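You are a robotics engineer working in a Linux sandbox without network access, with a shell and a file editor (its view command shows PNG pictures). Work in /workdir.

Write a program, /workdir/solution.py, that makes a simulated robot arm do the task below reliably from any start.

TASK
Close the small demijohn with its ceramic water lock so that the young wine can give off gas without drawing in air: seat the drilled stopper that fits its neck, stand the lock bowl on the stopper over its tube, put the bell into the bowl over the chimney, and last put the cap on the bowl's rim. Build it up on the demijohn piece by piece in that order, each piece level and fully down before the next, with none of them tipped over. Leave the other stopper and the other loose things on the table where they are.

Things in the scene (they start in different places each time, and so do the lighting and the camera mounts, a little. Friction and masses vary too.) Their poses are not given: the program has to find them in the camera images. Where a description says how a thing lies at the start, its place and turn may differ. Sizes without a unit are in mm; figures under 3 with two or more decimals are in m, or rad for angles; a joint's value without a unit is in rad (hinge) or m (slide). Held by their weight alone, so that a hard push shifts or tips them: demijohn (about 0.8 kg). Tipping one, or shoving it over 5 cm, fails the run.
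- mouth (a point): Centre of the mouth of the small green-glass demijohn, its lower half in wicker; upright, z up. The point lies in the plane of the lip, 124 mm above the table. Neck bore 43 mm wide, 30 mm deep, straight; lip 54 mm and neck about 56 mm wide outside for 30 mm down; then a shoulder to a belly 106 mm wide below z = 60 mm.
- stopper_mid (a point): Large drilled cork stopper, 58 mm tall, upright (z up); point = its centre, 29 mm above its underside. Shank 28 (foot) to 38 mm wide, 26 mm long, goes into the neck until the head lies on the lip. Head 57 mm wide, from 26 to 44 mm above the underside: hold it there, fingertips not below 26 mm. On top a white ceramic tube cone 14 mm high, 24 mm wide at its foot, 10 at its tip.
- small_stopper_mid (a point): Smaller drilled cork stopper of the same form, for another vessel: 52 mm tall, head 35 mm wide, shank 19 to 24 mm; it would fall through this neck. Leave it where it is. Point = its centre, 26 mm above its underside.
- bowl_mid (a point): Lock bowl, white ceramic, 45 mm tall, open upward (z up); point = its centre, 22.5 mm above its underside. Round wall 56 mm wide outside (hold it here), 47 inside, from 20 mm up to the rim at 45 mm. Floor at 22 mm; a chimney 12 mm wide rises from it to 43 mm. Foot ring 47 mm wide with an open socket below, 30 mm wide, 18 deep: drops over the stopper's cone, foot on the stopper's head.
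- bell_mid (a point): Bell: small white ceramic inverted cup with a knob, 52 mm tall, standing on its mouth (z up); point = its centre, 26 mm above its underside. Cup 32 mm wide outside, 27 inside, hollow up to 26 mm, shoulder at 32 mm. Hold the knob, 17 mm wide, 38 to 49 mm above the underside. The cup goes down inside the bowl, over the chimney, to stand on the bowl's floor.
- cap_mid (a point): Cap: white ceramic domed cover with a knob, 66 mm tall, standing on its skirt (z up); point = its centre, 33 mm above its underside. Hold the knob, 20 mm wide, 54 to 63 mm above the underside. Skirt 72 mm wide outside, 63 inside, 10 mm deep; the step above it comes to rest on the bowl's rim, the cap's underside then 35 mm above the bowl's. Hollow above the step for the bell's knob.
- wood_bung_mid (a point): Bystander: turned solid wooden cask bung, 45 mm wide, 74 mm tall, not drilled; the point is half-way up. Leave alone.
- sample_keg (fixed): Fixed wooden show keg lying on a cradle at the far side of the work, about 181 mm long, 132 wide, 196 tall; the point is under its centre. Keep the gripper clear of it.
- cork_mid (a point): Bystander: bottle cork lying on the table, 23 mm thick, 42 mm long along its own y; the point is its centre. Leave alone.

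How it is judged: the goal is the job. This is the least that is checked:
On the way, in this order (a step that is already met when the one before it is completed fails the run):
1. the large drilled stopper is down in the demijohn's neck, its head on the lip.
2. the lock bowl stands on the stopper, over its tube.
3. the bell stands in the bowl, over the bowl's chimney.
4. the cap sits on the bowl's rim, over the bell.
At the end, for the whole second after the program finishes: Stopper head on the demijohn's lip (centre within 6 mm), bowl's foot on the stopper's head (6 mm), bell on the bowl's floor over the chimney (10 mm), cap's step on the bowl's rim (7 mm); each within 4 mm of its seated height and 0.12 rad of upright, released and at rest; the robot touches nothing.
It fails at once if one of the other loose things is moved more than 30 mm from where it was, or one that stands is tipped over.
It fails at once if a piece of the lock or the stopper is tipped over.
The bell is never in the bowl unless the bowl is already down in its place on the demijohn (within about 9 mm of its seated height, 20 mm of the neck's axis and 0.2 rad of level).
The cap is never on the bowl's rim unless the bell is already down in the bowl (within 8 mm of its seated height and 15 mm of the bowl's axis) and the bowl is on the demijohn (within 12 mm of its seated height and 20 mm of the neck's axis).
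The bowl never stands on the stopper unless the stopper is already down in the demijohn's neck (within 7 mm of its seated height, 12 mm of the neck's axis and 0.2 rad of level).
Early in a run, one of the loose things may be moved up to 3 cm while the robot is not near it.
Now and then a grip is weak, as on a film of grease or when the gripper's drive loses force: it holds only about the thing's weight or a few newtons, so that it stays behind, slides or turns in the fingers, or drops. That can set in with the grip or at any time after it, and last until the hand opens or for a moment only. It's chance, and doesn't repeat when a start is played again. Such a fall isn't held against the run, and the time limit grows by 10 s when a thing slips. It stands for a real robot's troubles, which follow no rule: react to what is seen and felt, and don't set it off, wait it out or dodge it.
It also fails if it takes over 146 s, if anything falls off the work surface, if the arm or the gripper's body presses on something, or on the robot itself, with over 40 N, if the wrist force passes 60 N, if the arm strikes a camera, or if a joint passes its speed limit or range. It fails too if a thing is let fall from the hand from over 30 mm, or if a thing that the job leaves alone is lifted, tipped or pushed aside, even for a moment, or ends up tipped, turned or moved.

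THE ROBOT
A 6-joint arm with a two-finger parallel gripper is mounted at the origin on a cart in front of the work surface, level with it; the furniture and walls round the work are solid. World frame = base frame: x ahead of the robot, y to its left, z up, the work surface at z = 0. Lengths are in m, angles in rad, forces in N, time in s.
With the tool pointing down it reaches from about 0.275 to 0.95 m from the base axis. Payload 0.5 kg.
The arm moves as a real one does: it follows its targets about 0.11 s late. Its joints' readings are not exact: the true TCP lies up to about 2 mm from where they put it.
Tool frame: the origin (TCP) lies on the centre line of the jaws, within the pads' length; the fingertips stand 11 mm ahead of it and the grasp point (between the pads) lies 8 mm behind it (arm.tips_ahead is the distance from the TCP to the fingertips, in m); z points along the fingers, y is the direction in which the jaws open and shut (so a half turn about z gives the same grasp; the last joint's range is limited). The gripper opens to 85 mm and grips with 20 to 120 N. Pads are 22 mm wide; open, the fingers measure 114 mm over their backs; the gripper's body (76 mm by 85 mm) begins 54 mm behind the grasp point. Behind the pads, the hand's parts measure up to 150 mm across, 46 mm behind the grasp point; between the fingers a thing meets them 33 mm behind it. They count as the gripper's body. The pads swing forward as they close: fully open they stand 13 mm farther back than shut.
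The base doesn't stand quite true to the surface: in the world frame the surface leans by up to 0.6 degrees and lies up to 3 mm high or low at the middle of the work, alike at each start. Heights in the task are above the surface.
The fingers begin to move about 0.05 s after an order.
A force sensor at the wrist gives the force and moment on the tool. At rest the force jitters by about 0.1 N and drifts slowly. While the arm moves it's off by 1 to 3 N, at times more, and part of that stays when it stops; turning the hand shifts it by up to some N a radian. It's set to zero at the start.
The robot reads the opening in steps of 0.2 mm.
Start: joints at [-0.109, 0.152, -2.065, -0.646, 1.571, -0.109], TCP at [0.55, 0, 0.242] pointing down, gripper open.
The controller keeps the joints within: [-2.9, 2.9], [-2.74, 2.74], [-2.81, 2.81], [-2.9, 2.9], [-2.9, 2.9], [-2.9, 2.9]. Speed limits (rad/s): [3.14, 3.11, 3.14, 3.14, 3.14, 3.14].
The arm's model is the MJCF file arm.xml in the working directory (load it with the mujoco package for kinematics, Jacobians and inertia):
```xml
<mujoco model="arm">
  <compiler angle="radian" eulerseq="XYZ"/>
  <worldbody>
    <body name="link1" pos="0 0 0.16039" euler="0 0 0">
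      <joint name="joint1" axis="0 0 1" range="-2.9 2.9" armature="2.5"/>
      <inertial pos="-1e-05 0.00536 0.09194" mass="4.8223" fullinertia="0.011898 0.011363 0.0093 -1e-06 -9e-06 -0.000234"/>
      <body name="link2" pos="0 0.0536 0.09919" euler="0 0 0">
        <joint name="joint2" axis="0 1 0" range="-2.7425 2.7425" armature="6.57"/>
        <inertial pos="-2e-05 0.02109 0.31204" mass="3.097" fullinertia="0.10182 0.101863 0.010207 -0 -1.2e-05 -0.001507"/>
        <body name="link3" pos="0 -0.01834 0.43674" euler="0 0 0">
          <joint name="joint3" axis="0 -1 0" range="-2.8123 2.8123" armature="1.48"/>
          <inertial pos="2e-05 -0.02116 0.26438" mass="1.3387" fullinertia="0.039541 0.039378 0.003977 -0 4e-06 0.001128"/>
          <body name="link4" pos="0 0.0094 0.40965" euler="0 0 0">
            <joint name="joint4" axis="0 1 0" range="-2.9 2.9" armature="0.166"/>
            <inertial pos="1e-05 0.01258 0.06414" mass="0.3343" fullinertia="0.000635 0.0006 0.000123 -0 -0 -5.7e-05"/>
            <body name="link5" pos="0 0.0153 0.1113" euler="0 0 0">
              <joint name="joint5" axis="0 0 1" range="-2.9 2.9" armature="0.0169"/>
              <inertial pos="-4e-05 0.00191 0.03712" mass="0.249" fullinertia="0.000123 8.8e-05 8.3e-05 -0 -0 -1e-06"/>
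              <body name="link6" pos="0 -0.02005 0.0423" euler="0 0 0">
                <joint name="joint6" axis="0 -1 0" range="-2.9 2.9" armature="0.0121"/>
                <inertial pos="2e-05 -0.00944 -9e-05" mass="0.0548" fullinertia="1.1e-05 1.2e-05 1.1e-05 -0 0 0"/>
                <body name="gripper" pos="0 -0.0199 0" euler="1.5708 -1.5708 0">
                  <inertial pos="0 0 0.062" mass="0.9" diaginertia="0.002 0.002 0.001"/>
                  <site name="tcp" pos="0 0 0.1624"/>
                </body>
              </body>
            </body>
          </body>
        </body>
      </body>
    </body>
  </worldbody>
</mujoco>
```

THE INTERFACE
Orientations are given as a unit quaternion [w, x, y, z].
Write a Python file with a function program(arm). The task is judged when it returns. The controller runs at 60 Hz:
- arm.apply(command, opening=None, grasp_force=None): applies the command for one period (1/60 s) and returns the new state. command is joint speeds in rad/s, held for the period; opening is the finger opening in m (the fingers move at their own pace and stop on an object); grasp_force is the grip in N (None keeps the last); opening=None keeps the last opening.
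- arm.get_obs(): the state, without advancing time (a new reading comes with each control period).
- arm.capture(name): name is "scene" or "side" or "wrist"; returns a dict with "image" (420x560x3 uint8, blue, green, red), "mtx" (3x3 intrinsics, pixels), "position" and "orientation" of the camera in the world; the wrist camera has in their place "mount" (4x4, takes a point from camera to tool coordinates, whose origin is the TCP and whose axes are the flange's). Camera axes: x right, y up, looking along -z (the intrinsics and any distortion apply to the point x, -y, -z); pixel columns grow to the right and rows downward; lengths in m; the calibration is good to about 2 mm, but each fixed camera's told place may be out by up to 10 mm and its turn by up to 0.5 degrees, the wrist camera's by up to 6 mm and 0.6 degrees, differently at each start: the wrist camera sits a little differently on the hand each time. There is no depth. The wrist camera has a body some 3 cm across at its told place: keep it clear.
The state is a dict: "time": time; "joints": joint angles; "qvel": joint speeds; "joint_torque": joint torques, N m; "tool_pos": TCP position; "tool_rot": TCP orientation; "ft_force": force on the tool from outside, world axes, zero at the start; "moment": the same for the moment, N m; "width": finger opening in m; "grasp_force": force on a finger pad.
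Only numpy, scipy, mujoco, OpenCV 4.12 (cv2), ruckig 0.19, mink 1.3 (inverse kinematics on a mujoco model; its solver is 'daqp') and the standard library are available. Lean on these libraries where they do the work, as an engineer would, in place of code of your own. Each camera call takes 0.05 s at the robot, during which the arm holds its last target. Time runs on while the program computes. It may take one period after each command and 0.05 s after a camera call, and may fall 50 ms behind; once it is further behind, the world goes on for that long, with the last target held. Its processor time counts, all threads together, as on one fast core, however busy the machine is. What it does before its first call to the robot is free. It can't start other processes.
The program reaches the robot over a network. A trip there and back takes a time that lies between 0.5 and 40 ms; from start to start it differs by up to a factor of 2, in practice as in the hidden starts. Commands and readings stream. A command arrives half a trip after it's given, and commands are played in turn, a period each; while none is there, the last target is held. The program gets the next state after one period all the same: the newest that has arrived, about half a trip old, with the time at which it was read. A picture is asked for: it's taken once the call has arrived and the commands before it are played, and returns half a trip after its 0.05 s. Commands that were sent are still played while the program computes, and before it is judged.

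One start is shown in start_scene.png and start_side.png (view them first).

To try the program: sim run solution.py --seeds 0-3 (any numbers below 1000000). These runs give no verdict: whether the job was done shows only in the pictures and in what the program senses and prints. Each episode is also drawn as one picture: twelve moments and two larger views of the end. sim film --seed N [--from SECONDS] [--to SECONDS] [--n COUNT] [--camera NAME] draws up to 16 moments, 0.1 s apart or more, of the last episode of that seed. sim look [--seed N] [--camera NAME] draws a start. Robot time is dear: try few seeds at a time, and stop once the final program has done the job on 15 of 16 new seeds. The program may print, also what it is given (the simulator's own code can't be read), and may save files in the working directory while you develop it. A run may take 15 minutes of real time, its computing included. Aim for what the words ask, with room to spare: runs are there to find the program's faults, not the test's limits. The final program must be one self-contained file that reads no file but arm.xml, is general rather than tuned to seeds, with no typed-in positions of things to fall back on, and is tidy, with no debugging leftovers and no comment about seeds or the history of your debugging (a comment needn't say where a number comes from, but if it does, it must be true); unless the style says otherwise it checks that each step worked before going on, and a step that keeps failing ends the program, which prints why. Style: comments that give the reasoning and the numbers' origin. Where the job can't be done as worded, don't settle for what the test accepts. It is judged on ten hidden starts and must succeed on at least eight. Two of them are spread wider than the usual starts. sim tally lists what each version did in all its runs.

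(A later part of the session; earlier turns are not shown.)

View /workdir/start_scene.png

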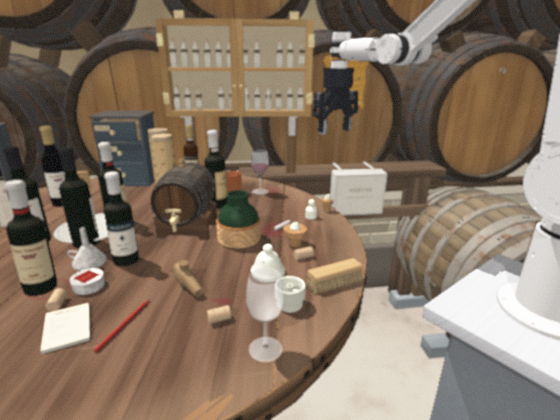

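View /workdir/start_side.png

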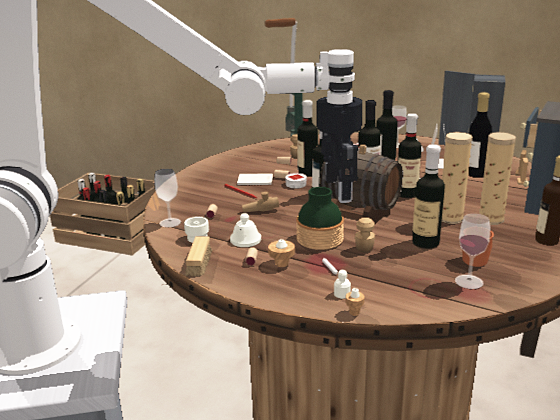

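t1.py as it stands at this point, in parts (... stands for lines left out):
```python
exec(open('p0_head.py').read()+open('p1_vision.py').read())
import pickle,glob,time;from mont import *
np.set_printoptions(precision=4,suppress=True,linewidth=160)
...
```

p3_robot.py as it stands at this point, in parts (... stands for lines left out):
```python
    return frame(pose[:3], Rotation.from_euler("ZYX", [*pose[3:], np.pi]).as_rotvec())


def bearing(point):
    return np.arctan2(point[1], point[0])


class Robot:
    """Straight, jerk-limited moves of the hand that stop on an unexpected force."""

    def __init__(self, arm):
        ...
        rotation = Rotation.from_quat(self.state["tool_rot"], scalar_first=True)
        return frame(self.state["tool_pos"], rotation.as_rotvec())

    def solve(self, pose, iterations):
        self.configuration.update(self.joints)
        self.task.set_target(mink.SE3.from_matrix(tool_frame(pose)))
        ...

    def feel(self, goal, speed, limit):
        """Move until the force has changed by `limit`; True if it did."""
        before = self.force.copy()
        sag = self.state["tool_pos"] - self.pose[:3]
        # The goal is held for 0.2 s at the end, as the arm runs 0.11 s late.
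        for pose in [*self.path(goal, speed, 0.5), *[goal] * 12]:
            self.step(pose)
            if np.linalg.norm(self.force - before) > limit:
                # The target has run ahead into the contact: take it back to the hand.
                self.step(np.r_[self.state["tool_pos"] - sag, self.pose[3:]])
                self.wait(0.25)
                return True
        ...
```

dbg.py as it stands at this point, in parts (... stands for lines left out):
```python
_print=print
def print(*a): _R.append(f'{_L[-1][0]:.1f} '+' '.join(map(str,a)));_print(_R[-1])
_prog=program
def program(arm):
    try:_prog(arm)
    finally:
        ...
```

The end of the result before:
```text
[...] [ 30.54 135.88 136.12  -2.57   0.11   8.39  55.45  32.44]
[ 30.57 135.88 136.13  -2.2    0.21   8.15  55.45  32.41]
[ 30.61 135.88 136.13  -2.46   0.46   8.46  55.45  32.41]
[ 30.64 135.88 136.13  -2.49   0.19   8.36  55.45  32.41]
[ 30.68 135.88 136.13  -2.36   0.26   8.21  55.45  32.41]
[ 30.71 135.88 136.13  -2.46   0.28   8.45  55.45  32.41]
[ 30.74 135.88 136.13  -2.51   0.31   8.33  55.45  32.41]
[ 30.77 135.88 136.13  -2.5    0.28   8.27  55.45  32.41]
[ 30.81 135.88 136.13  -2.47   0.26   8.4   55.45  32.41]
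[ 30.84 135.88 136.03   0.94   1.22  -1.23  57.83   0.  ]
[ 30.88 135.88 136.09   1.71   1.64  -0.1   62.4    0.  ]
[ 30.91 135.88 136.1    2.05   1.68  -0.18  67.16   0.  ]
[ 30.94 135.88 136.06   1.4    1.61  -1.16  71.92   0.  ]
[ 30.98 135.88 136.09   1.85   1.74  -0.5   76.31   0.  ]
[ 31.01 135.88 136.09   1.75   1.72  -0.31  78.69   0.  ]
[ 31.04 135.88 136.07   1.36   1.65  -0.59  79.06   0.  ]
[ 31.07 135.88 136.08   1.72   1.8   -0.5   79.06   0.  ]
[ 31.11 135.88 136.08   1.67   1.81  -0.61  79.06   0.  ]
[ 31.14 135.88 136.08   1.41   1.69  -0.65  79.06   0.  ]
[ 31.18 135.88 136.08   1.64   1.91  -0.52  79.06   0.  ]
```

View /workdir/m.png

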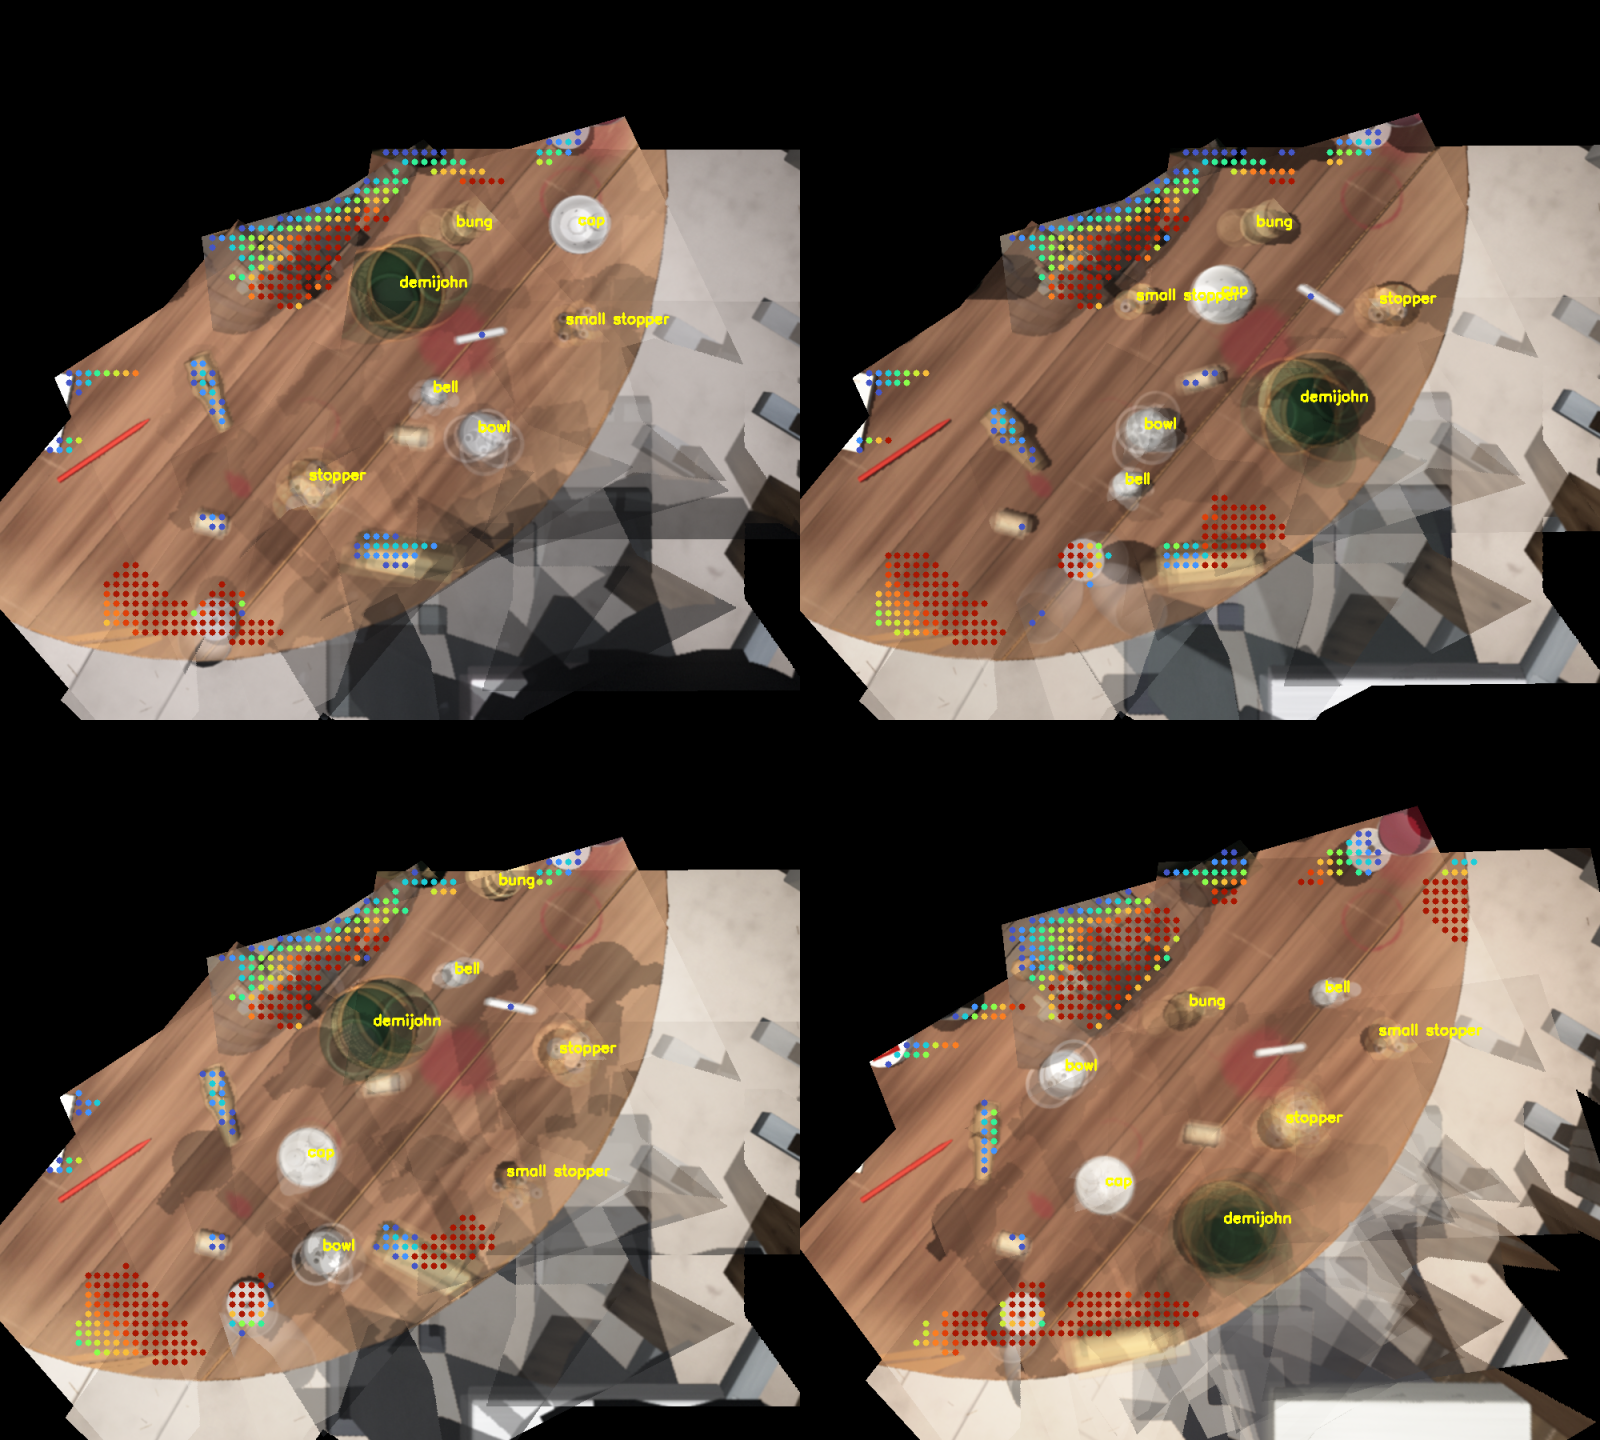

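```bash
cd /workdir; python - <<'E'
def sub(f,*pairs):
    s=open(f).read()
    for a,b in pairs:
        assert s.count(a)==1,(f,a); s=s.replace(a,b)
    open(f,'w').write(s)
sub('p1_vision.py',
('''def trace(view, name, pose, reach):
    """Seek a thing's edges within `reach` pixels of where `pose` puts them."""''',
'''def trace(view, name, pose, reach, any_edge):
    """Seek a thing's edges within `reach` pixels of where `pose` puts them.

    An edge is where the thing's material ends. With `any_edge` a mere change of
    shade will do where there is none, as for ceramic against the pale floor.
    """'''),
('''        likeness = sample(view.maps[material], start[:, None] + steps[:, None] * NORMALS[:, None])
        drop = ndimage.uniform_filter1d(likeness[:, :-6] - likeness[:, 6:], 3)
''','''        rays = start[:, None] + steps[:, None] * NORMALS[:, None]
        likeness = sample(view.maps[material], rays)
        drop = likeness[:, :-6] - likeness[:, 6:]
        if any_edge:
            colour = sample(view.image, rays)
            contrast = np.linalg.norm(colour[:, :-6] - colour[:, 6:], axis=2)
            drop += 0.8 * likeness[:, :-6] * contrast / (contrast + 20)
        drop = ndimage.uniform_filter1d(drop, 3)
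'''),
('reaches=(10, 4), pivot=0.0):','reaches=(10, 4), pivot=0.0, any_edge=False):'),
('pose_at(x), reach) for','pose_at(x), reach, any_edge) for'))
sub('p3_robot.py',
('''take it back to the hand.
                self.step(np.r_[self.state["tool_pos"] - sag, self.pose[3:]])''','''take it back to the hand,
                # and a little more, as the stiff arm presses hard over a tenth of a mm.
                self.step(np.r_[self.state["tool_pos"] - sag + 0.2 * MM * UP, self.pose[3:]])'''),
('"""Straight, jerk-limited moves of the hand that stop on an unexpected force."""','"""Straight, jerk-limited moves of the hand, and its senses."""'))
s=open('p4_job.py').read()
a=s.index('    # ---- acting');b=s.index('def program')
s=s[:a]+'''    # ---- acting

    def install(self, piece):
        """Seat one piece, starting over from wherever it is found after a setback."""
        for _ in range(ATTEMPTS):
            try:
                self.pick(piece, self.approach(piece))
                self.place(piece)
                if self.is_seated(piece, self.robot.look()):
                    return
                raise Setback("it does not look seated")
            except Setback as setback:
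                print(f"{piece.name}: {setback}")
                if self.recover(piece):
                    return
        raise Failure(f"the {piece.name} is not seated after {ATTEMPTS} attempts")

    def approach(self, piece):
        """Find the piece afresh and come to hover over it; returns the pose to grip it in."""
        robot, scene = self.robot, self.scene
        grip = self.plan_grip(piece)
        self.travel(np.r_[grip[:2], 0.22, grip[3], 0])
        loose = [name for name, place in scene.places.items()
                 if place[2] < 0.05 and name != "demijohn"]
        if piece.name not in self.refresh(robot.look(), loose):
            raise Setback("it is not where it was")
        grip = self.plan_grip(piece)
        robot.move(np.r_[grip[:2], robot.pose[2], grip[3:]])
        robot.opening = piece.width + FINGER_GAP
        robot.move(grip + rise(LOOK_GAP))
        pose, score, _ = fit([robot.look()], piece.name, scene.on_table(grip), SLIDING)
        if score < 0.5:
            raise Setback("it is not recognised from close by")
        scene.places[piece.name] = pose[:3, 3]
        return self.grip_pose(piece, pose[:3, 3], *grip[3:])

    def holds(self, piece):
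        return abs(self.robot.state["width"] - piece.width) < 0.005  # The pads give up to 3 mm.

    def measure_held(self, piece):
        """Update the piece's pose in the hand from a picture; returns how far it has slid."""
        view = self.robot.look()
        if not self.holds(piece):
            raise Setback("it has slipped out of the fingers")
        x, y, _ = view.tool[:3, :3].T
        still = np.zeros(3)
        # Flat pads let it slide along them and turn about the jaws' axis.
        freedom = np.array([np.r_[0.002 * x, still], np.r_[0.001 * y, still],
                            np.r_[0.002 * UP, still], np.r_[still, 0.03 * y]])
        before = view.tool @ self.held
        pivot = piece.tips + 0.007
        centre = transform(before, pivot * UP)
        best, best_score = before, 0.55
        # The search is kept short so as not to catch on the background; if the
        # piece is not plainly where it was, it restarts from slid and turned poses.
        for slide, turn in [(0, 0), (0.004, 0), (0.008, 0), (0.012, 0), (0.016, 0),
                            (0.002, 0.08), (0.002, -0.08), (0.002, 0.16), (0.002, -0.16)]:
            guess = frame(centre - slide * UP, turn * y) @ frame(-centre) @ before
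            pose, score, _ = fit([view], piece.name, guess, freedom, (6, 3), pivot, any_edge=True)
            score -= 0.1 * (slide > 0)  # It takes a clearly better fit to believe in a slip.
            if score > best_score:
                best, best_score = pose, score
            if best_score > 0.8:
                break
        self.held = view.to_tool @ best
        return before[2, 3] - best[2, 3]

    def pick(self, piece, grip):
        """Grip the piece, and lift it a little to see that it comes along."""
        robot = self.robot
        grip = grip - robot.sag
        robot.move(np.r_[grip[:2], robot.pose[2], grip[3:]])
        if robot.feel(grip, 0.06, 8.0):
            raise Setback("the hand met something on its way down")
        robot.set_fingers(0.0)
        if not self.holds(piece):
            raise Setback("the fingers did not close on it")
        self.held = np.linalg.inv(robot.tool) @ frame(self.scene.places[piece.name])
        self.held[1, 3] = 0  # The jaws centre it.
        robot.move(grip + rise(0.008))
        if self.measure_held(piece) > 0.003 or robot.state["grasp_force"] < GRIP_FORCE / 2:
            robot.feel(grip, 0.015, 3.0)
            raise Setback("the grip is too weak")

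    def above(self, point, gap, yaw):
        """The hand pose that has the held piece's underside `gap` above a point."""
        pose = np.r_[point + gap * UP, yaw, self.robot.pose[4]]
        pose[:3] -= tool_frame(pose)[:3, :3] @ self.held[:3, 3]
        return pose

    def lower(self, point, start):
        """Lower the held piece by feel from `start` above a point.

        Returns the height above the point at which it landed, or None if it did not.
        """
        robot = self.robot
        goal = self.above(point, 0, robot.pose[3]) - robot.sag
        robot.move(np.r_[goal[:2], robot.pose[2], goal[3:]])
        robot.move(goal + rise(start), speed=0.15)
        robot.wait(0.2)
        # The limits lie just above the sensor's error in motion. The last stretch
        # is slow, so that the landing stays near 10 N.
        if robot.feel(goal + rise(0.004), 0.018, 4.0) or robot.feel(goal - rise(0.006), 0.007, 3.0):
            return (robot.tool @ self.held)[2, 3] - point[2]
        return None

    def release(self, piece):
        self.robot.set_fingers(piece.width + FINGER_GAP)
        self.robot.move(self.robot.pose + rise(LOOK_GAP))
        self.robot.opening = OPEN

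    def place(self, piece):
        """Carry the piece over, and let go of it only once it has landed at its seated height."""
        robot, scene, seat = self.robot, self.scene, self.seat_of(piece)
        yaw = bearing(seat)
        hover = scene.obstacles()[:, 2].max() + 0.025 - seat[2]
        # If it catches on an edge, it is tried again a little to each side.
        for offset in [(0, 0), (2.5, 0), (-1.3, 2.2), (-1.3, -2.2)]:
            self.travel(self.above(seat, hover, yaw), hanging=self.held[2, 3])
            self.measure_held(piece)
            self.level()
            gap = self.lower(seat + np.r_[offset, 0] * MM, min(hover, piece.entry + 0.014))
            if gap is None or not self.holds(piece):
                raise Setback("it was lost on the way down")
            # A high landing is still a good one if the piece has slid down by as much.
            if gap < SEATED or gap - self.measure_held(piece) < SEATED:
                self.release(piece)
                return
        home = scene.places[piece.name]
        grip = self.plan_grip(piece)
        self.travel(self.above(home, 0.02, grip[3]), hanging=self.held[2, 3] + 0.015)
        robot.wait(0.3)
        self.lower(home, 0.02)
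        raise Setback("it would not go down, and is back on the table")

    def level(self):
        """If the piece has turned in the fingers, pitch the hand to set it upright."""
        robot = self.robot
        pose = tool_frame(robot.pose) @ self.held
        if tilt_of(pose) > 0.05:  # Less is within the error of the measurement.
            goal = np.r_[pose[:3, 3], robot.pose[3], -np.arctan2(self.held[0, 2], -self.held[2, 2])]
            goal[:3] -= tool_frame(goal)[:3, :3] @ self.held[:3, 3]
            robot.move(goal)
            robot.wait(0.3)

    def is_seated(self, piece, view):
        """Whether the piece is seen on its seat; if so, the next piece is aimed at it."""
        seat = self.seat_of(piece)
        pose, score, _ = fit([view], piece.name, frame(seat), 0.002 * np.eye(6)[:3], (8, 5, 3),
                             any_edge=True)
        offset = pose[:3, 3] - seat
        if score < 0.55 or np.hypot(*offset[:2]) > piece.play + MM or abs(offset[2]) > 0.004:
            return False
        self.scene.places[piece.name] = np.r_[pose[:2, 3], seat[2]]
        return True

    def recover(self, piece):
        """Let go and find the piece again; True if it turns out to be seated."""
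        robot, scene = self.robot, self.scene
        self.release(piece)
        if np.linalg.norm((robot.pose[:3] - scene.places[piece.name])[:2]) < 0.03:
            if piece.name in self.refresh(robot.look(), [piece.name]):
                return False
        seat = self.seat_of(piece)
        self.travel(self.grip_pose(piece, seat, bearing(seat), 0) + rise(LOOK_GAP + 0.02))
        view = robot.look()
        if self.is_seated(piece, view):
            return True
        below = PIECES[:PIECES.index(piece)]
        if below and not self.is_seated(below[-1], view):
            raise Failure(f"the {below[-1].name} is no longer seen on its seat")
        others = cKDTree([place[:2] for name, place in scene.places.items() if name != piece.name])
        for view in self.sweep(nearest_to=(seat + scene.places[piece.name]) / 2):
            for sighting in detect(view, [piece.name], scene.table_height):
                if sighting.score > 0.75 and others.query(sighting.position[:2])[0] > 0.03:
                    scene.places[piece.name] = sighting.position
                    return False
        raise Failure(f"the {piece.name} is neither seated nor standing on the table")


'''+s[b:]
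open('p4_job.py','w').write(s)
sub('p4_job.py',
('''SURVEY = [(0.68, 2), (0.70, 16), (0.68, 31), (0.64, 46), (0.48, 52), (0.48, 30), (0.50, 8)]''',
'''# The inner ones are pitched outward, to see the table behind things near its edge.
SURVEY = [(0.68, 2, 0), (0.70, 16, 0), (0.68, 31, 0), (0.64, 46, 0),
          (0.39, 54, -0.25), (0.39, 31, -0.25), (0.43, 8, -0.25)]'''),
('''bearing in degrees) whose pictures
# overlap and''','''bearing in degrees, pitch) whose
# pictures'''),
('''    def sweep(self):
        for distance, degrees in SURVEY:
            angle = np.radians(degrees)
            self.travel([distance * np.cos(angle), distance * np.sin(angle), SURVEY_HEIGHT,
                         angle, 0])
''','''    def sweep(self, nearest_to=None):
        """Yield a view from each survey point, in their order or nearest first."""
        distance, degrees, pitch = np.transpose(SURVEY)
        angle = np.radians(degrees)
        poses = np.c_[distance * np.cos(angle), distance * np.sin(angle),
                      np.full(len(SURVEY), SURVEY_HEIGHT), angle, pitch]
        if nearest_to is not None:
            poses = sorted(poses, key=lambda pose: np.linalg.norm(pose[:2] - nearest_to[:2]))
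        for pose in poses:
            self.travel(pose)
'''),
('''    width: float  # Its''','''    play: float  # How far it can lie off that thing's axis when seated.
    width: float  # Its'''),
('''PIECES = [Piece("stopper", "demijohn", seat=0.124 - 0.026, entry=0.026, width=0.057, tips=0.029),
          Piece("bowl", "stopper", seat=0.044, entry=0.014, width=0.056, tips=0.025),
          Piece("bell", "bowl", seat=0.022, entry=0.023, width=0.017, tips=0.035),
          Piece("cap", "bowl", seat=0.035, entry=0.010, width=0.020, tips=0.053)]''',
'''PIECES = [
    Piece("stopper", "demijohn", seat=0.098, entry=0.026, play=0.003, width=0.057, tips=0.029),
    Piece("bowl", "stopper", seat=0.044, entry=0.014, play=0.003, width=0.056, tips=0.025),
    Piece("bell", "bowl", seat=0.022, entry=0.023, play=0.007, width=0.017, tips=0.035),
    Piece("cap", "bowl", seat=0.035, entry=0.010, play=0.004, width=0.020, tips=0.053),
]'''),
('ATTEMPTS = 4','SEATED = 0.0035  # A piece that lands higher than this above its seat has caught on something.\nATTEMPTS = 4'),
('''        self.scene = Scene(self.robot.camera)
''','''        self.scene = Scene(self.robot.camera)
        self.held = None  # Pose of the gripped piece in the tool frame.
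'''),
('''            self.install(piece)
        self.robot.move(self.robot.pose + [0, 0, 0.03, 0, 0])''','''            self.install(piece)
            print(f"{piece.name}: seated after {self.robot.state['time']:.0f} s")'''),
('''        robot.move(np.r_[robot.pose[:2], SURVEY_HEIGHT, robot.pose[3:]])
''',''))
sub('p3_robot.py',
('''def bearing(''','''def rise(height):
    return np.array([0, 0, height, 0, 0])


def bearing('''),
('''    def solve(''','''    @property
    def sag(self):
        """How far the resting hand is from its target: about a mm."""
        return np.r_[self.state["tool_pos"] - self.pose[:3], 0, 0]

    def solve('''),
('''        before = self.force.copy()
        sag = self.state["tool_pos"] - self.pose[:3]
''','''        before = self.force.copy()
        sag = self.sag[:3]
'''))
sub('dbg.py',("_ji=Job","""_lo=Job.lower
def lo(s,*a):
    n=len(_L);g=_lo(s,*a);F=np.array(_L[n:])[:,9:12];_R.append(f'  lower gap={g and round(g*1e3,1)} F={abs(F-F[0]).max(0)}');return g
Job.lower=lo
_ji=Job"""),("_print(n)","_print('\\n'.join(_R)[:0]+n)"))
E
sh build.sh; cat > run.sh <<'E'
sim run ${2:-dev.py} --seeds $1 > out.txt; cat out.txt | grep -v printed: | sed 's/(forces smoothed.*limit)//'; cat out.txt >> all.txt
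E
sh run.sh 2-5; for f in $(grep -o 'data/r_[0-9]*' out.txt); do echo $f; cat $f.txt; done
```

```text
seed 2: ran (85.06 s, 1.32 s of it while the program computed)
  peaks : {'wrist_N': 21.8, 'joint_speed': 0.57}
    32.1 stopper: seated after 32 s
    45.5 bowl: seated after 45 s
    51.8 bell: the grip is too weak
    67.4 bell: it does not look seated
    69.5 bell: seated after 70 s
    83.8 cap: seated after 84 s
    83.8 The water lock is built.
    data/r_53707
seed 3: ran (75.43 s, 1.21 s of it while the program computed)
  peaks : {'wrist_N': 19.25, 'joint_speed': 0.67}
    32.0 stopper: seated after 32 s
    45.3 bowl: seated after 45 s
    58.7 bell: it does not look seated
    60.8 bell: seated after 61 s
    74.1 cap: seated after 74 s
    74.1 The water lock is built.
    data/r_42685
seed 4: ran (74.67 s, 0.97 s of it while the program computed)
  peaks : {'wrist_N': 17.4, 'joint_speed': 0.64}
    32.1 stopper: seated after 32 s
    44.7 bowl: seated after 45 s
    57.9 bell: it does not look seated
    60.0 bell: seated after 60 s
    73.4 cap: seated after 73 s
    73.4 The water lock is built.
    data/r_43629
seed 5: stopped at 146.01 s: out of time (146.01 s, 1.13 s of it while the program computed)
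  peaks : {'wrist_N': 15.65, 'joint_speed': 0.56}
    50.9 stopper: it would not go down, and is back on the table
    83.2 stopper: it would not go down, and is back on the table
    116.5 stopper: it would not go down, and is back on the table
    data/r_27126
seed 2 drawn, picture: /workdir/pics/film_10_2.png
seed 3 drawn, picture: /workdir/pics/film_10_3.png
seed 4 drawn, picture: /workdir/pics/film_10_4.png
seed 5 drawn, picture: /workdir/pics/film_10_5.png
4 run
data/r_53707
cal 0.29 n=46 [ 4.85 -1.13 -0.55] 429.9 [ 0.4  -4.16 -2.5 ] {'bowl': [463.0, 317.0], 'cap': [631.0, 221.0], 'bell': [394.0, 341.0], 'demijohn': [497.0, 123.0], 'bung': [716.0, 179.0], 'small stopper': [624.0, 328.0], 'stopper': [620.0, 24.0]}
  plan stopper turn=0.00 pitch=0.0 room=[55, 69]
  plan stopper turn=0.00 pitch=0.0 room=[56, 69]
  21.2 v12 approach stopper d_tool=[-0.22 -0.24 -0.  ] tilt=0.005 sc=0.82 w=79.1 g=0
  23.9 v13 measure_held stopper d_tool=[1.13 0.22 0.65] tilt=0.002 sc=0.84 w=55.6 g=32
  26.0 v14 measure_held stopper d_tool=[ 2.97 -0.24 -1.91] tilt=0.058 sc=0.86 w=55.6 g=32
  lower gap=1.7 F=[3.07 1.14 4.75]
  32.1 v15 is_seated stopper d_tool=[-0.71  0.38  0.57] tilt=0.000 sc=0.78 w=84.9 g=0
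32.1 stopper: seated after 32 s
  plan bowl turn=-0.20 pitch=0.24 room=[30, 24]
  plan bowl turn=-0.20 pitch=0.24 room=[30, 25]
  35.6 v17 approach bowl d_tool=[ 0.07  0.11 -0.02] tilt=0.005 sc=1.00 w=78.0 g=0
  38.2 v18 measure_held bowl d_tool=[-0.38  0.36  1.14] tilt=0.030 sc=1.00 w=54.5 g=32
  40.6 v19 measure_held bowl d_tool=[ 0.12  0.01 -0.16] tilt=0.030 sc=0.94 w=54.5 g=32
  lower gap=-0.5 F=[3.   1.71 6.77]
  45.5 v20 is_seated bowl d_tool=[ 0.9  -0.19  0.71] tilt=0.000 sc=0.98 w=84.9 g=0
45.5 bowl: seated after 45 s
  plan bell turn=0.00 pitch=0.0 room=[116, 9]
  plan bell turn=0.00 pitch=0.0 room=[115, 9]
  48.3 v22 approach bell d_tool=[ 0.47 -0.15 -0.  ] tilt=0.005 sc=0.85 w=39.0 g=0
  50.9 v23 measure_held bell d_tool=[-0.97  0.17  9.57] tilt=0.017 sc=0.97 w=16.7 g=2
51.8 bell: the grip is too weak
  plan bell turn=1.00 pitch=0.12 room=[153, 18]
  plan bell turn=0.00 pitch=0.0 room=[115, 9]
  56.9 v26 approach bell d_tool=[ 0.25 -0.04  0.  ] tilt=0.005 sc=0.83 w=39.0 g=0
  59.6 v27 measure_held bell d_tool=[0.09 0.14 0.52] tilt=0.017 sc=0.80 w=15.4 g=30
  59.6 v27 measure_held bell d_tool=[-0.44  0.23 -1.51] tilt=0.000 sc=0.80 w=15.4 g=30
  59.6 v27 measure_held bell d_tool=[-0.37  0.19 -5.8 ] tilt=0.003 sc=0.73 w=15.4 g=30
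  59.6 v27 measure_held bell d_tool=[-2.8   0.65 -2.7 ] tilt=0.079 sc=0.76 w=15.4 g=30
  59.6 v27 measure_held bell d_tool=[-4.68  1.01 -1.14] tilt=0.132 sc=0.76 w=15.4 g=30
  59.6 v27 measure_held bell d_tool=[-3.61  0.19 -0.1 ] tilt=0.006 sc=0.80 w=15.4 g=30
  59.6 v27 measure_held bell d_tool=[ 3.16  0.18 -0.32] tilt=0.009 sc=0.83 w=15.4 g=30
  59.6 v27 measure_held bell d_tool=[-7.09  0.6   1.01] tilt=0.001 sc=0.42 w=15.4 g=30
  59.6 v27 measure_held bell d_tool=[-2.06  2.13 -0.66] tilt=0.201 sc=0.49 w=15.4 g=30
  62.1 v28 measure_held bell d_tool=[ 0.06  0.07 -0.26] tilt=0.020 sc=0.80 w=15.4 g=30
  62.1 v28 measure_held bell d_tool=[-0.08  0.07 -3.83] tilt=0.018 sc=0.83 w=15.4 g=30
  62.1 v28 measure_held bell d_tool=[-0.64  0.61  0.71] tilt=0.049 sc=0.42 w=15.4 g=30
  62.1 v28 measure_held bell d_tool=[-1.37  0.    0.71] tilt=0.041 sc=0.38 w=15.4 g=30
  62.1 v28 measure_held bell d_tool=[-2.47  0.25  0.23] tilt=0.018 sc=0.34 w=15.4 g=30
  62.1 v28 measure_held bell d_tool=[-1.55  0.69 -0.14] tilt=0.048 sc=0.49 w=15.4 g=30
  62.1 v28 measure_held bell d_tool=[ 3.47  0.07 -2.31] tilt=0.023 sc=0.80 w=15.4 g=30
  62.1 v28 measure_held bell d_tool=[-1.43  1.83  0.19] tilt=0.125 sc=0.45 w=15.4 g=30
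  62.1 v28 measure_held bell d_tool=[-2.5   1.76 -0.74] tilt=0.206 sc=0.56 w=15.4 g=30
  lower gap=-0.2 F=[2.12 0.78 6.63]
  67.4 v29 is_seated bell d_tool=[-2.7   2.01 11.32] tilt=0.000 sc=0.73 w=82.4 g=0
67.4 bell: it does not look seated
  69.5 v30 is_seated bell d_tool=[-0.77  1.35  2.81] tilt=0.000 sc=0.81 w=84.9 g=0
69.5 bell: seated after 70 s
  plan cap turn=1.20 pitch=0.12 room=[30, 32]
  plan cap turn=1.20 pitch=0.12 room=[30, 32]
  73.5 v32 approach cap d_tool=[ 0.42 -0.08 -0.05] tilt=0.005 sc=0.92 w=42.1 g=0
  76.2 v33 measure_held cap d_tool=[ 0.26 -0.03  0.41] tilt=0.005 sc=1.00 w=17.6 g=29
  78.9 v34 measure_held cap d_tool=[-0.27 -0.06  0.13] tilt=0.002 sc=0.88 w=17.6 g=29
  lower gap=-0.8 F=[1.78 1.2  6.89]
  83.8 v35 is_seated cap d_tool=[-0.34  0.58  0.45] tilt=0.000 sc=1.00 w=84.4 g=0
83.8 cap: seated after 84 s
83.8 The water lock is built.
data/r_42685
cal 0.27 n=33 [-0.95 -1.16  2.68] 429.7 [ 1.02 -4.84 -5.22] {'cap': [454.0, 364.0], 'bell': [682.0, 180.0], 'small stopper': [429.0, 114.0], 'demijohn': [617.0, 281.0], 'bowl': [337.0, 344.0], 'bung': [793.0, 125.0], 'stopper': [602.0, 48.0]}
  plan stopper turn=0.00 pitch=0.0 room=[92, 110]
  plan stopper turn=0.00 pitch=0.0 room=[106, 123]
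  21.5 v12 approach stopper d_tool=[ 0.1  -0.11  0.  ] tilt=0.007 sc=0.85 w=79.1 g=0
  24.2 v13 measure_held stopper d_tool=[ 2.68  0.09 -0.03] tilt=0.039 sc=0.85 w=55.6 g=32
  26.6 v14 measure_held stopper d_tool=[ 0.42 -0.02 -0.16] tilt=0.046 sc=0.88 w=55.6 g=32
  lower gap=0.7 F=[2.76 1.05 4.37]
  32.0 v15 is_seated stopper d_tool=[-1.8   0.23 -0.31] tilt=0.000 sc=0.76 w=84.9 g=0
32.0 stopper: seated after 32 s
  plan bowl turn=0.20 pitch=0.0 room=[46, 22]
  plan bowl turn=0.20 pitch=0.0 room=[46, 21]
  35.0 v17 approach bowl d_tool=[0.59 0.13 0.  ] tilt=0.007 sc=1.00 w=78.0 g=0
  37.6 v18 measure_held bowl d_tool=[-0.34  0.32  1.91] tilt=0.007 sc=1.00 w=54.5 g=32
  40.2 v19 measure_held bowl d_tool=[-0.06  0.02  0.17] tilt=0.008 sc=1.00 w=54.5 g=32
  lower gap=-1.6 F=[2.68 1.06 5.11]
  45.3 v20 is_seated bowl d_tool=[0.82 0.63 1.9 ] tilt=0.000 sc=0.98 w=84.9 g=0
45.3 bowl: seated after 45 s
  plan bell turn=-0.80 pitch=0.0 room=[38, 31]
  plan bell turn=-0.80 pitch=0.0 room=[38, 30]
  48.2 v22 approach bell d_tool=[-0.17 -0.08 -0.  ] tilt=0.007 sc=1.00 w=39.0 g=0
  50.9 v23 measure_held bell d_tool=[0.01 0.32 0.08] tilt=0.013 sc=0.76 w=15.4 g=31
  50.9 v23 measure_held bell d_tool=[-0.22  0.38 -3.  ] tilt=0.005 sc=0.73 w=15.4 g=31
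  50.9 v23 measure_held bell d_tool=[-0.17  0.35 -7.23] tilt=0.008 sc=0.73 w=15.4 g=31
  50.9 v23 measure_held bell d_tool=[  0.3    0.23 -12.86] tilt=0.002 sc=0.69 w=15.4 g=31
  50.9 v23 measure_held bell d_tool=[  0.41   0.2  -17.36] tilt=0.004 sc=0.73 w=15.4 g=31
  50.9 v23 measure_held bell d_tool=[-3.38  0.39 -0.27] tilt=0.082 sc=0.69 w=15.4 g=31
  50.9 v23 measure_held bell d_tool=[ 3.27  0.35 -1.43] tilt=0.011 sc=0.73 w=15.4 g=31
  50.9 v23 measure_held bell d_tool=[-0.51  2.4   0.39] tilt=0.146 sc=0.07 w=15.4 g=31
  50.9 v23 measure_held bell d_tool=[-2.31  2.15 -0.73] tilt=0.205 sc=0.42 w=15.4 g=31
  53.4 v24 measure_held bell d_tool=[-0.05 -0.08 -0.09] tilt=0.015 sc=0.56 w=15.4 g=31
  53.4 v24 measure_held bell d_tool=[-0.15 -0.03 -3.66] tilt=0.012 sc=0.52 w=15.4 g=31
  53.4 v24 measure_held bell d_tool=[-0.07 -0.04 -8.04] tilt=0.013 sc=0.49 w=15.4 g=31
  53.4 v24 measure_held bell d_tool=[ -0.08  -0.04 -12.06] tilt=0.015 sc=0.52 w=15.4 g=31
  53.4 v24 measure_held bell d_tool=[-1.99  1.21 -0.27] tilt=0.070 sc=0.23 w=15.4 g=31
  53.4 v24 measure_held bell d_tool=[-1.55  0.74 -0.16] tilt=0.049 sc=0.28 w=15.4 g=31
  53.4 v24 measure_held bell d_tool=[ 3.15 -0.04 -1.25] tilt=0.010 sc=0.56 w=15.4 g=31
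  53.4 v24 measure_held bell d_tool=[-3.59  1.13  0.21] tilt=0.076 sc=0.28 w=15.4 g=31
  53.4 v24 measure_held bell d_tool=[-2.19  1.99 -0.61] tilt=0.200 sc=0.42 w=15.4 g=31
  lower gap=-0.2 F=[1.67 0.86 6.61]
  58.7 v25 is_seated bell d_tool=[-1.64 -0.04  7.96] tilt=0.000 sc=0.71 w=82.4 g=0
58.7 bell: it does not look seated
  60.8 v26 is_seated bell d_tool=[-0.05 -0.34  0.23] tilt=0.000 sc=0.69 w=84.9 g=0
60.8 bell: seated after 61 s
  plan cap turn=0.00 pitch=0.0 room=[72, 28]
  plan cap turn=0.00 pitch=0.0 room=[72, 29]
  64.0 v28 approach cap d_tool=[ 0.1  -0.21  0.  ] tilt=0.007 sc=0.98 w=42.1 g=0
  66.7 v29 measure_held cap d_tool=[0.31 0.37 1.77] tilt=0.004 sc=1.00 w=17.6 g=29
  69.1 v30 measure_held cap d_tool=[-0.25  0.    0.07] tilt=0.001 sc=0.83 w=17.6 g=29
  lower gap=-1.6 F=[1.89 1.24 6.51]
  74.1 v31 is_seated cap d_tool=[ 0.98  0.34 -0.2 ] tilt=0.000 sc=1.00 w=84.4 g=0
74.1 cap: seated after 74 s
74.1 The water lock is built.
data/r_43629
cal 0.28 n=40 [-1.88 -0.29 -4.26] 429.5 [ 0.36 -6.9  -6.1 ] {'bell': [509.0, 206.0], 'bowl': [458.0, 150.0], 'bung': [715.0, 177.0], 'small stopper': [593.0, 40.0], 'cap': [717.0, 25.0], 'demijohn': [639.0, 248.0], 'stopper': [400.0, 361.0]}
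  plan stopper turn=0.20 pitch=0.12 room=[118, 22]
  plan stopper turn=0.20 pitch=0.12 room=[118, 22]
  21.6 v12 approach stopper d_tool=[-0.12 -0.1   0.01] tilt=0.009 sc=0.80 w=79.1 g=0
  24.3 v13 measure_held stopper d_tool=[ 2.35  0.28 -0.06] tilt=0.029 sc=0.81 w=55.4 g=32
  26.7 v14 measure_held stopper d_tool=[ 0.91 -0.17 -1.08] tilt=0.039 sc=0.82 w=55.4 g=32
  lower gap=1.4 F=[2.14 1.43 3.87]
  32.1 v15 is_seated stopper d_tool=[-2.6   0.79  2.32] tilt=0.000 sc=0.79 w=84.9 g=0
32.1 stopper: seated after 32 s
  plan bowl turn=0.00 pitch=0.0 room=[40, 40]
  plan bowl turn=0.00 pitch=0.0 room=[39, 39]
  34.8 v17 approach bowl d_tool=[ 0.67 -0.04  0.  ] tilt=0.009 sc=0.77 w=78.0 g=0
  37.4 v18 measure_held bowl d_tool=[-0.69  0.34  2.16] tilt=0.006 sc=0.94 w=54.4 g=32
  39.8 v19 measure_held bowl d_tool=[ 0.06  0.05 -0.08] tilt=0.005 sc=0.94 w=54.4 g=32
  lower gap=-1.1 F=[3.23 1.2  4.94]
  44.7 v20 is_seated bowl d_tool=[1.15 0.01 1.75] tilt=0.000 sc=0.98 w=84.9 g=0
44.7 bowl: seated after 45 s
  plan bell turn=0.40 pitch=0.12 room=[35, 23]
  plan bell turn=0.40 pitch=0.12 room=[35, 23]
  47.8 v22 approach bell d_tool=[ 0.37  0.06 -0.04] tilt=0.009 sc=1.00 w=39.0 g=0
  50.4 v23 measure_held bell d_tool=[ 0.39  0.2  -0.43] tilt=0.005 sc=0.76 w=15.2 g=31
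  50.4 v23 measure_held bell d_tool=[-0.06  0.19 -4.51] tilt=0.005 sc=0.76 w=15.2 g=31
  50.4 v23 measure_held bell d_tool=[-0.45  0.19 -8.95] tilt=0.005 sc=0.76 w=15.2 g=31
  50.4 v23 measure_held bell d_tool=[ -1.03   0.23 -12.51] tilt=0.003 sc=0.76 w=15.2 g=31
  50.4 v23 measure_held bell d_tool=[-6.3   0.87 -0.52] tilt=0.223 sc=0.77 w=15.2 g=31
  50.4 v23 measure_held bell d_tool=[-3.15  0.28 -0.36] tilt=0.076 sc=0.76 w=15.2 g=31
  50.4 v23 measure_held bell d_tool=[ 3.22  0.28 -1.91] tilt=0.013 sc=0.76 w=15.2 g=31
  50.4 v23 measure_held bell d_tool=[-6.11  0.25  0.47] tilt=0.135 sc=0.76 w=15.2 g=31
  50.4 v23 measure_held bell d_tool=[-1.29 -0.93 -0.23] tilt=0.166 sc=0.14 w=15.2 g=31
  52.7 v24 measure_held bell d_tool=[-0.13 -0.   -0.31] tilt=0.005 sc=0.69 w=15.2 g=31
  52.7 v24 measure_held bell d_tool=[-1.25  0.27 -1.17] tilt=0.002 sc=0.63 w=15.2 g=31
  52.7 v24 measure_held bell d_tool=[-0.85 -0.02 -9.3 ] tilt=0.007 sc=0.66 w=15.2 g=31
  52.7 v24 measure_held bell d_tool=[ -1.7    0.07 -11.61] tilt=0.002 sc=0.66 w=15.2 g=31
  52.7 v24 measure_held bell d_tool=[0.16 0.44 0.18] tilt=0.042 sc=0.32 w=15.2 g=31
  52.7 v24 measure_held bell d_tool=[-3.68  0.1  -0.06] tilt=0.080 sc=0.73 w=15.2 g=31
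  52.7 v24 measure_held bell d_tool=[ 2.6   0.14 -1.29] tilt=0.022 sc=0.69 w=15.2 g=31
  52.7 v24 measure_held bell d_tool=[-0.11  0.39  0.05] tilt=0.166 sc=0.17 w=15.2 g=31
  52.7 v24 measure_held bell d_tool=[-4.38  2.23 -1.18] tilt=0.156 sc=0.35 w=15.2 g=31
  lower gap=1.2 F=[1.71 0.75 5.69]
  57.9 v25 is_seated bell d_tool=[-0.62  0.96  6.1 ] tilt=0.000 sc=0.90 w=82.4 g=0
57.9 bell: it does not look seated
  60.0 v26 is_seated bell d_tool=[-0.42  0.95  3.63] tilt=0.000 sc=0.75 w=84.9 g=0
60.0 bell: seated after 60 s
  plan cap turn=-0.20 pitch=0.0 room=[69, 21]
  plan cap turn=-0.20 pitch=0.0 room=[69, 22]
  63.2 v28 approach cap d_tool=[ 0.11 -0.04  0.  ] tilt=0.009 sc=1.00 w=42.1 g=0
  65.9 v29 measure_held cap d_tool=[-0.16  0.6   1.58] tilt=0.005 sc=1.00 w=17.6 g=29
  68.5 v30 measure_held cap d_tool=[-0.02  0.06 -0.1 ] tilt=0.005 sc=0.94 w=17.6 g=29
  lower gap=-1.1 F=[1.35 0.99 6.63]
  73.4 v31 is_seated cap d_tool=[ 0.6  -0.01 -0.16] tilt=0.000 sc=0.98 w=84.5 g=0
73.4 cap: seated after 73 s
73.4 The water lock is built.
data/r_27126
cal 0.27 n=33 [-2.71 -1.59 -6.17] 435.3 [ 0.12 -3.67 -2.77] {'cap': [523.0, 203.0], 'bell': [368.0, 313.0], 'demijohn': [437.0, 101.0], 'small stopper': [526.0, 367.0], 'stopper': [697.0, 108.0], 'bung': [668.0, 260.0], 'bowl': [696.0, -36.0]}
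  plan stopper turn=0.20 pitch=0.0 room=[60, 26]
  plan stopper turn=0.20 pitch=0.0 room=[60, 25]
  21.4 v12 approach stopper d_tool=[-0.09 -0.24 -0.  ] tilt=0.005 sc=0.85 w=79.1 g=0
  24.1 v13 measure_held stopper d_tool=[ 4.69  0.38 -3.91] tilt=0.049 sc=0.84 w=55.6 g=32
  26.6 v14 measure_held stopper d_tool=[ 0.26 -0.08 -0.31] tilt=0.051 sc=0.85 w=55.6 g=32
  lower gap=3.9 F=[ 6.55  0.77 15.64]
  30.6 v15 measure_held stopper d_tool=[ 0.1  -0.05 -0.41] tilt=0.053 sc=0.85 w=55.6 g=33
  31.8 v16 measure_held stopper d_tool=[-0.11  0.05  0.36] tilt=0.049 sc=0.86 w=55.6 g=32
  lower gap=4.1 F=[3.32 2.55 3.89]
  35.5 v17 measure_held stopper d_tool=[ 0.01 -0.04 -0.03] tilt=0.050 sc=0.85 w=55.6 g=32
  36.7 v18 measure_held stopper d_tool=[-0.08  0.05  0.09] tilt=0.048 sc=0.85 w=55.6 g=32
  lower gap=4.0 F=[4.92 0.86 9.26]
  40.8 v19 measure_held stopper d_tool=[ 0.07 -0.02 -0.15] tilt=0.053 sc=0.86 w=55.6 g=33
  42.0 v20 measure_held stopper d_tool=[-0.03  0.01  0.14] tilt=0.049 sc=0.86 w=55.6 g=32
  lower gap=4.0 F=[4.33 1.2  9.43]
  46.1 v21 measure_held stopper d_tool=[ 0.02 -0.01 -0.12] tilt=0.052 sc=0.85 w=55.6 g=33
  plan stopper turn=0.20 pitch=0.0 room=[60, 25]
  lower gap=4.4 F=[ 5.66  1.03 10.88]
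50.9 stopper: it would not go down, and is back on the table
  plan stopper turn=0.20 pitch=0.0 room=[58, 28]
  plan stopper turn=0.20 pitch=0.0 room=[57, 29]
  55.0 v24 approach stopper d_tool=[0.37 0.05 0.  ] tilt=0.005 sc=0.85 w=79.1 g=0
  57.7 v25 measure_held stopper d_tool=[ 4.28  0.39 -3.89] tilt=0.045 sc=0.81 w=55.6 g=32
  60.1 v26 measure_held stopper d_tool=[ 0.44 -0.06 -0.42] tilt=0.049 sc=0.82 w=55.6 g=32
  lower gap=4.1 F=[ 6.04  0.76 10.95]
  63.7 v27 measure_held stopper d_tool=[-0.18 -0.02 -0.03] tilt=0.045 sc=0.84 w=55.6 g=32
  65.0 v28 measure_held stopper d_tool=[0.02 0.02 0.1 ] tilt=0.044 sc=0.84 w=55.6 g=32
  lower gap=4.1 F=[3.27 1.82 3.95]
  68.6 v29 measure_held stopper d_tool=[ 0.08 -0.05 -0.04] tilt=0.048 sc=0.82 w=55.6 g=32
  69.9 v30 measure_held stopper d_tool=[-0.05  0.04  0.02] tilt=0.045 sc=0.84 w=55.6 g=32
  lower gap=4.9 F=[5.14 0.98 9.75]
  73.5 v31 measure_held stopper d_tool=[ 0.11  0.   -0.02] tilt=0.050 sc=0.82 w=55.6 g=37
  74.7 v32 measure_held stopper d_tool=[-0.13  0.01  0.11] tilt=0.045 sc=0.84 w=55.6 g=32
  lower gap=4.6 F=[3.31 0.93 7.28]
  78.3 v33 measure_held stopper d_tool=[ 0.05 -0.01 -0.04] tilt=0.047 sc=0.81 w=55.6 g=36
  plan stopper turn=0.20 pitch=0.0 room=[58, 28]
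  lower gap=4.2 F=[ 5.48  1.36 11.16]
83.2 stopper: it would not go down, and is back on the table
  plan stopper turn=0.00 pitch=0.0 room=[52, 23]
  plan stopper turn=0.00 pitch=0.0 room=[52, 23]
  87.3 v36 approach stopper d_tool=[-0.07  0.02 -0.  ] tilt=0.005 sc=0.85 w=79.1 g=0
  90.0 v37 measure_held stopper d_tool=[-0.1   1.23  0.62] tilt=0.011 sc=0.74 w=55.6 g=32
  90.0 v37 measure_held stopper d_tool=[ 4.49  0.48 -7.47] tilt=0.048 sc=0.82 w=55.6 g=32
  90.0 v37 measure_held stopper d_tool=[ 3.65  0.69 -0.38] tilt=0.105 sc=0.40 w=55.6 g=32
  90.0 v37 measure_held stopper d_tool=[ 6.83  1.34 -5.46] tilt=0.182 sc=0.59 w=55.6 g=32
  90.0 v37 measure_held stopper d_tool=[-4.12  0.29 -1.11] tilt=0.086 sc=0.22 w=55.6 g=32
  90.0 v37 measure_held stopper d_tool=[ 1.7   0.49 -5.43] tilt=0.050 sc=0.82 w=55.6 g=32
  90.0 v37 measure_held stopper d_tool=[ 7.32  0.5  -5.36] tilt=0.047 sc=0.81 w=55.6 g=32
  90.0 v37 measure_held stopper d_tool=[-0.52  0.63 -3.93] tilt=0.075 sc=0.73 w=55.6 g=32
  90.0 v37 measure_held stopper d_tool=[10.33  0.51 -5.04] tilt=0.051 sc=0.84 w=55.6 g=32
  92.4 v38 measure_held stopper d_tool=[-0.18  0.03  0.09] tilt=0.015 sc=0.68 w=55.6 g=32
  92.4 v38 measure_held stopper d_tool=[ 5.06 -0.84 -8.59] tilt=0.051 sc=0.84 w=55.6 g=32
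  92.4 v38 measure_held stopper d_tool=[ 6.32 -0.52 -7.98] tilt=0.120 sc=0.74 w=55.6 g=32
  92.4 v38 measure_held stopper d_tool=[-0.39 -0.53  0.11] tilt=0.016 sc=0.24 w=55.6 g=32
  92.4 v38 measure_held stopper d_tool=[-2.43  0.57  2.7 ] tilt=0.030 sc=0.25 w=55.6 g=32
  92.4 v38 measure_held stopper d_tool=[ 2.37 -0.83 -6.51] tilt=0.057 sc=0.81 w=55.6 g=32
  92.4 v38 measure_held stopper d_tool=[ 2.71 -0.1  -1.7 ] tilt=0.013 sc=0.78 w=55.6 g=32
  92.4 v38 measure_held stopper d_tool=[-0.59 -0.81 -6.07] tilt=0.055 sc=0.84 w=55.6 g=32
  92.4 v38 measure_held stopper d_tool=[ 5.21  0.16 -1.12] tilt=0.019 sc=0.69 w=55.6 g=32
  lower gap=3.8 F=[4.46 1.22 7.36]
  96.2 v39 measure_held stopper d_tool=[-0.07 -0.03 -0.19] tilt=0.048 sc=0.83 w=55.6 g=32
  97.4 v40 measure_held stopper d_tool=[-0.11  0.01  0.12] tilt=0.046 sc=0.82 w=55.6 g=32
  lower gap=3.9 F=[3.57 0.99 3.13]
  101.0 v41 measure_held stopper d_tool=[ 0.02  0.03 -0.04] tilt=0.046 sc=0.81 w=55.6 g=32
  102.3 v42 measure_held stopper d_tool=[ 0.01 -0.02  0.09] tilt=0.046 sc=0.83 w=55.6 g=32
  lower gap=3.8 F=[ 5.53  1.38 10.45]
  106.3 v43 measure_held stopper d_tool=[-0.09 -0.01 -0.2 ] tilt=0.047 sc=0.82 w=55.6 g=33
  107.6 v44 measure_held stopper d_tool=[-0.    0.01  0.13] tilt=0.044 sc=0.82 w=55.6 g=32
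  lower gap=3.9 F=[ 5.41  0.91 10.1 ]
  111.7 v45 measure_held stopper d_tool=[ 0.19  0.02 -0.01] tilt=0.052 sc=0.81 w=55.6 g=35
  plan stopper turn=0.00 pitch=0.0 room=[52, 23]
  lower gap=4.1 F=[ 4.65  0.86 10.76]
116.5 stopper: it would not go down, and is back on the table
  plan stopper turn=0.00 pitch=0.0 room=[51, 28]
  plan stopper turn=0.00 pitch=0.0 room=[51, 28]
  120.6 v48 approach stopper d_tool=[ 0.01 -0.02  0.  ] tilt=0.005 sc=0.82 w=79.1 g=0
  123.3 v49 measure_held stopper d_tool=[-0.3   1.24  0.7 ] tilt=0.014 sc=0.77 w=55.6 g=32
  123.3 v49 measure_held stopper d_tool=[ 4.14  0.47 -7.4 ] tilt=0.042 sc=0.82 w=55.6 g=32
  123.3 v49 measure_held stopper d_tool=[ 3.55  0.57 -0.92] tilt=0.099 sc=0.41 w=55.6 g=32
  123.3 v49 measure_held stopper d_tool=[ 7.96  1.38 -6.77] tilt=0.202 sc=0.73 w=55.6 g=32
  123.3 v49 measure_held stopper d_tool=[-3.72  0.86 -0.54] tilt=0.068 sc=0.30 w=55.6 g=32
  123.3 v49 measure_held stopper d_tool=[ 1.52  0.5  -5.34] tilt=0.048 sc=0.84 w=55.6 g=32
  123.3 v49 measure_held stopper d_tool=[ 7.18  0.51 -5.3 ] tilt=0.046 sc=0.81 w=55.6 g=32
  123.3 v49 measure_held stopper d_tool=[-0.41  0.55 -4.55] tilt=0.073 sc=0.72 w=55.6 g=32
  123.3 v49 measure_held stopper d_tool=[4.3  1.46 0.1 ] tilt=0.028 sc=0.68 w=55.6 g=32
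  125.7 v50 measure_held stopper d_tool=[-0.39  0.12  0.36] tilt=0.018 sc=0.70 w=55.6 g=32
  125.7 v50 measure_held stopper d_tool=[ 5.35 -0.86 -8.68] tilt=0.055 sc=0.81 w=55.6 g=32
  125.7 v50 measure_held stopper d_tool=[ 8.42  0.07 -4.57] tilt=0.193 sc=0.64 w=55.6 g=32
  125.7 v50 measure_held stopper d_tool=[ 0.63 -0.09 -2.09] tilt=0.009 sc=0.27 w=55.6 g=32
  125.7 v50 measure_held stopper d_tool=[-2.53  1.08  3.44] tilt=0.026 sc=0.24 w=55.6 g=32
  125.7 v50 measure_held stopper d_tool=[ 2.61 -0.85 -6.58] tilt=0.059 sc=0.82 w=55.6 g=32
  125.7 v50 measure_held stopper d_tool=[ 8.43 -0.85 -6.56] tilt=0.061 sc=0.82 w=55.6 g=32
  125.7 v50 measure_held stopper d_tool=[-0.46 -0.85 -6.15] tilt=0.054 sc=0.85 w=55.6 g=32
  125.7 v50 measure_held stopper d_tool=[2.36 0.49 0.06] tilt=0.071 sc=0.61 w=55.6 g=32
  lower gap=4.2 F=[4.28 1.15 6.2 ]
  130.1 v51 measure_held stopper d_tool=[ 0.18 -0.03 -0.34] tilt=0.007 sc=0.82 w=55.6 g=32
  131.3 v52 measure_held stopper d_tool=[-0.51  0.02  0.3 ] tilt=0.007 sc=0.84 w=55.6 g=32
  lower gap=12.7 F=[3.72 0.81 3.7 ]
  134.4 v53 measure_held stopper d_tool=[ 0.16 -0.   -0.03] tilt=0.003 sc=0.86 w=55.6 g=32
  135.6 v54 measure_held stopper d_tool=[-0.07  0.03  0.04] tilt=0.003 sc=0.86 w=55.6 g=32
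  lower gap=4.1 F=[3.86 0.75 6.84]
  139.2 v55 measure_held stopper d_tool=[ 0.45 -0.04 -0.24] tilt=0.009 sc=0.84 w=55.6 g=32
  140.4 v56 measure_held stopper d_tool=[-0.48  0.03  0.26] tilt=0.005 sc=0.84 w=55.6 g=32
  lower gap=4.3 F=[3.45 0.93 4.7 ]
  144.1 v57 measure_held stopper d_tool=[ 0.37 -0.02 -0.27] tilt=0.005 sc=0.82 w=55.6 g=32
  plan stopper turn=0.00 pitch=0.0 room=[51, 28]
```

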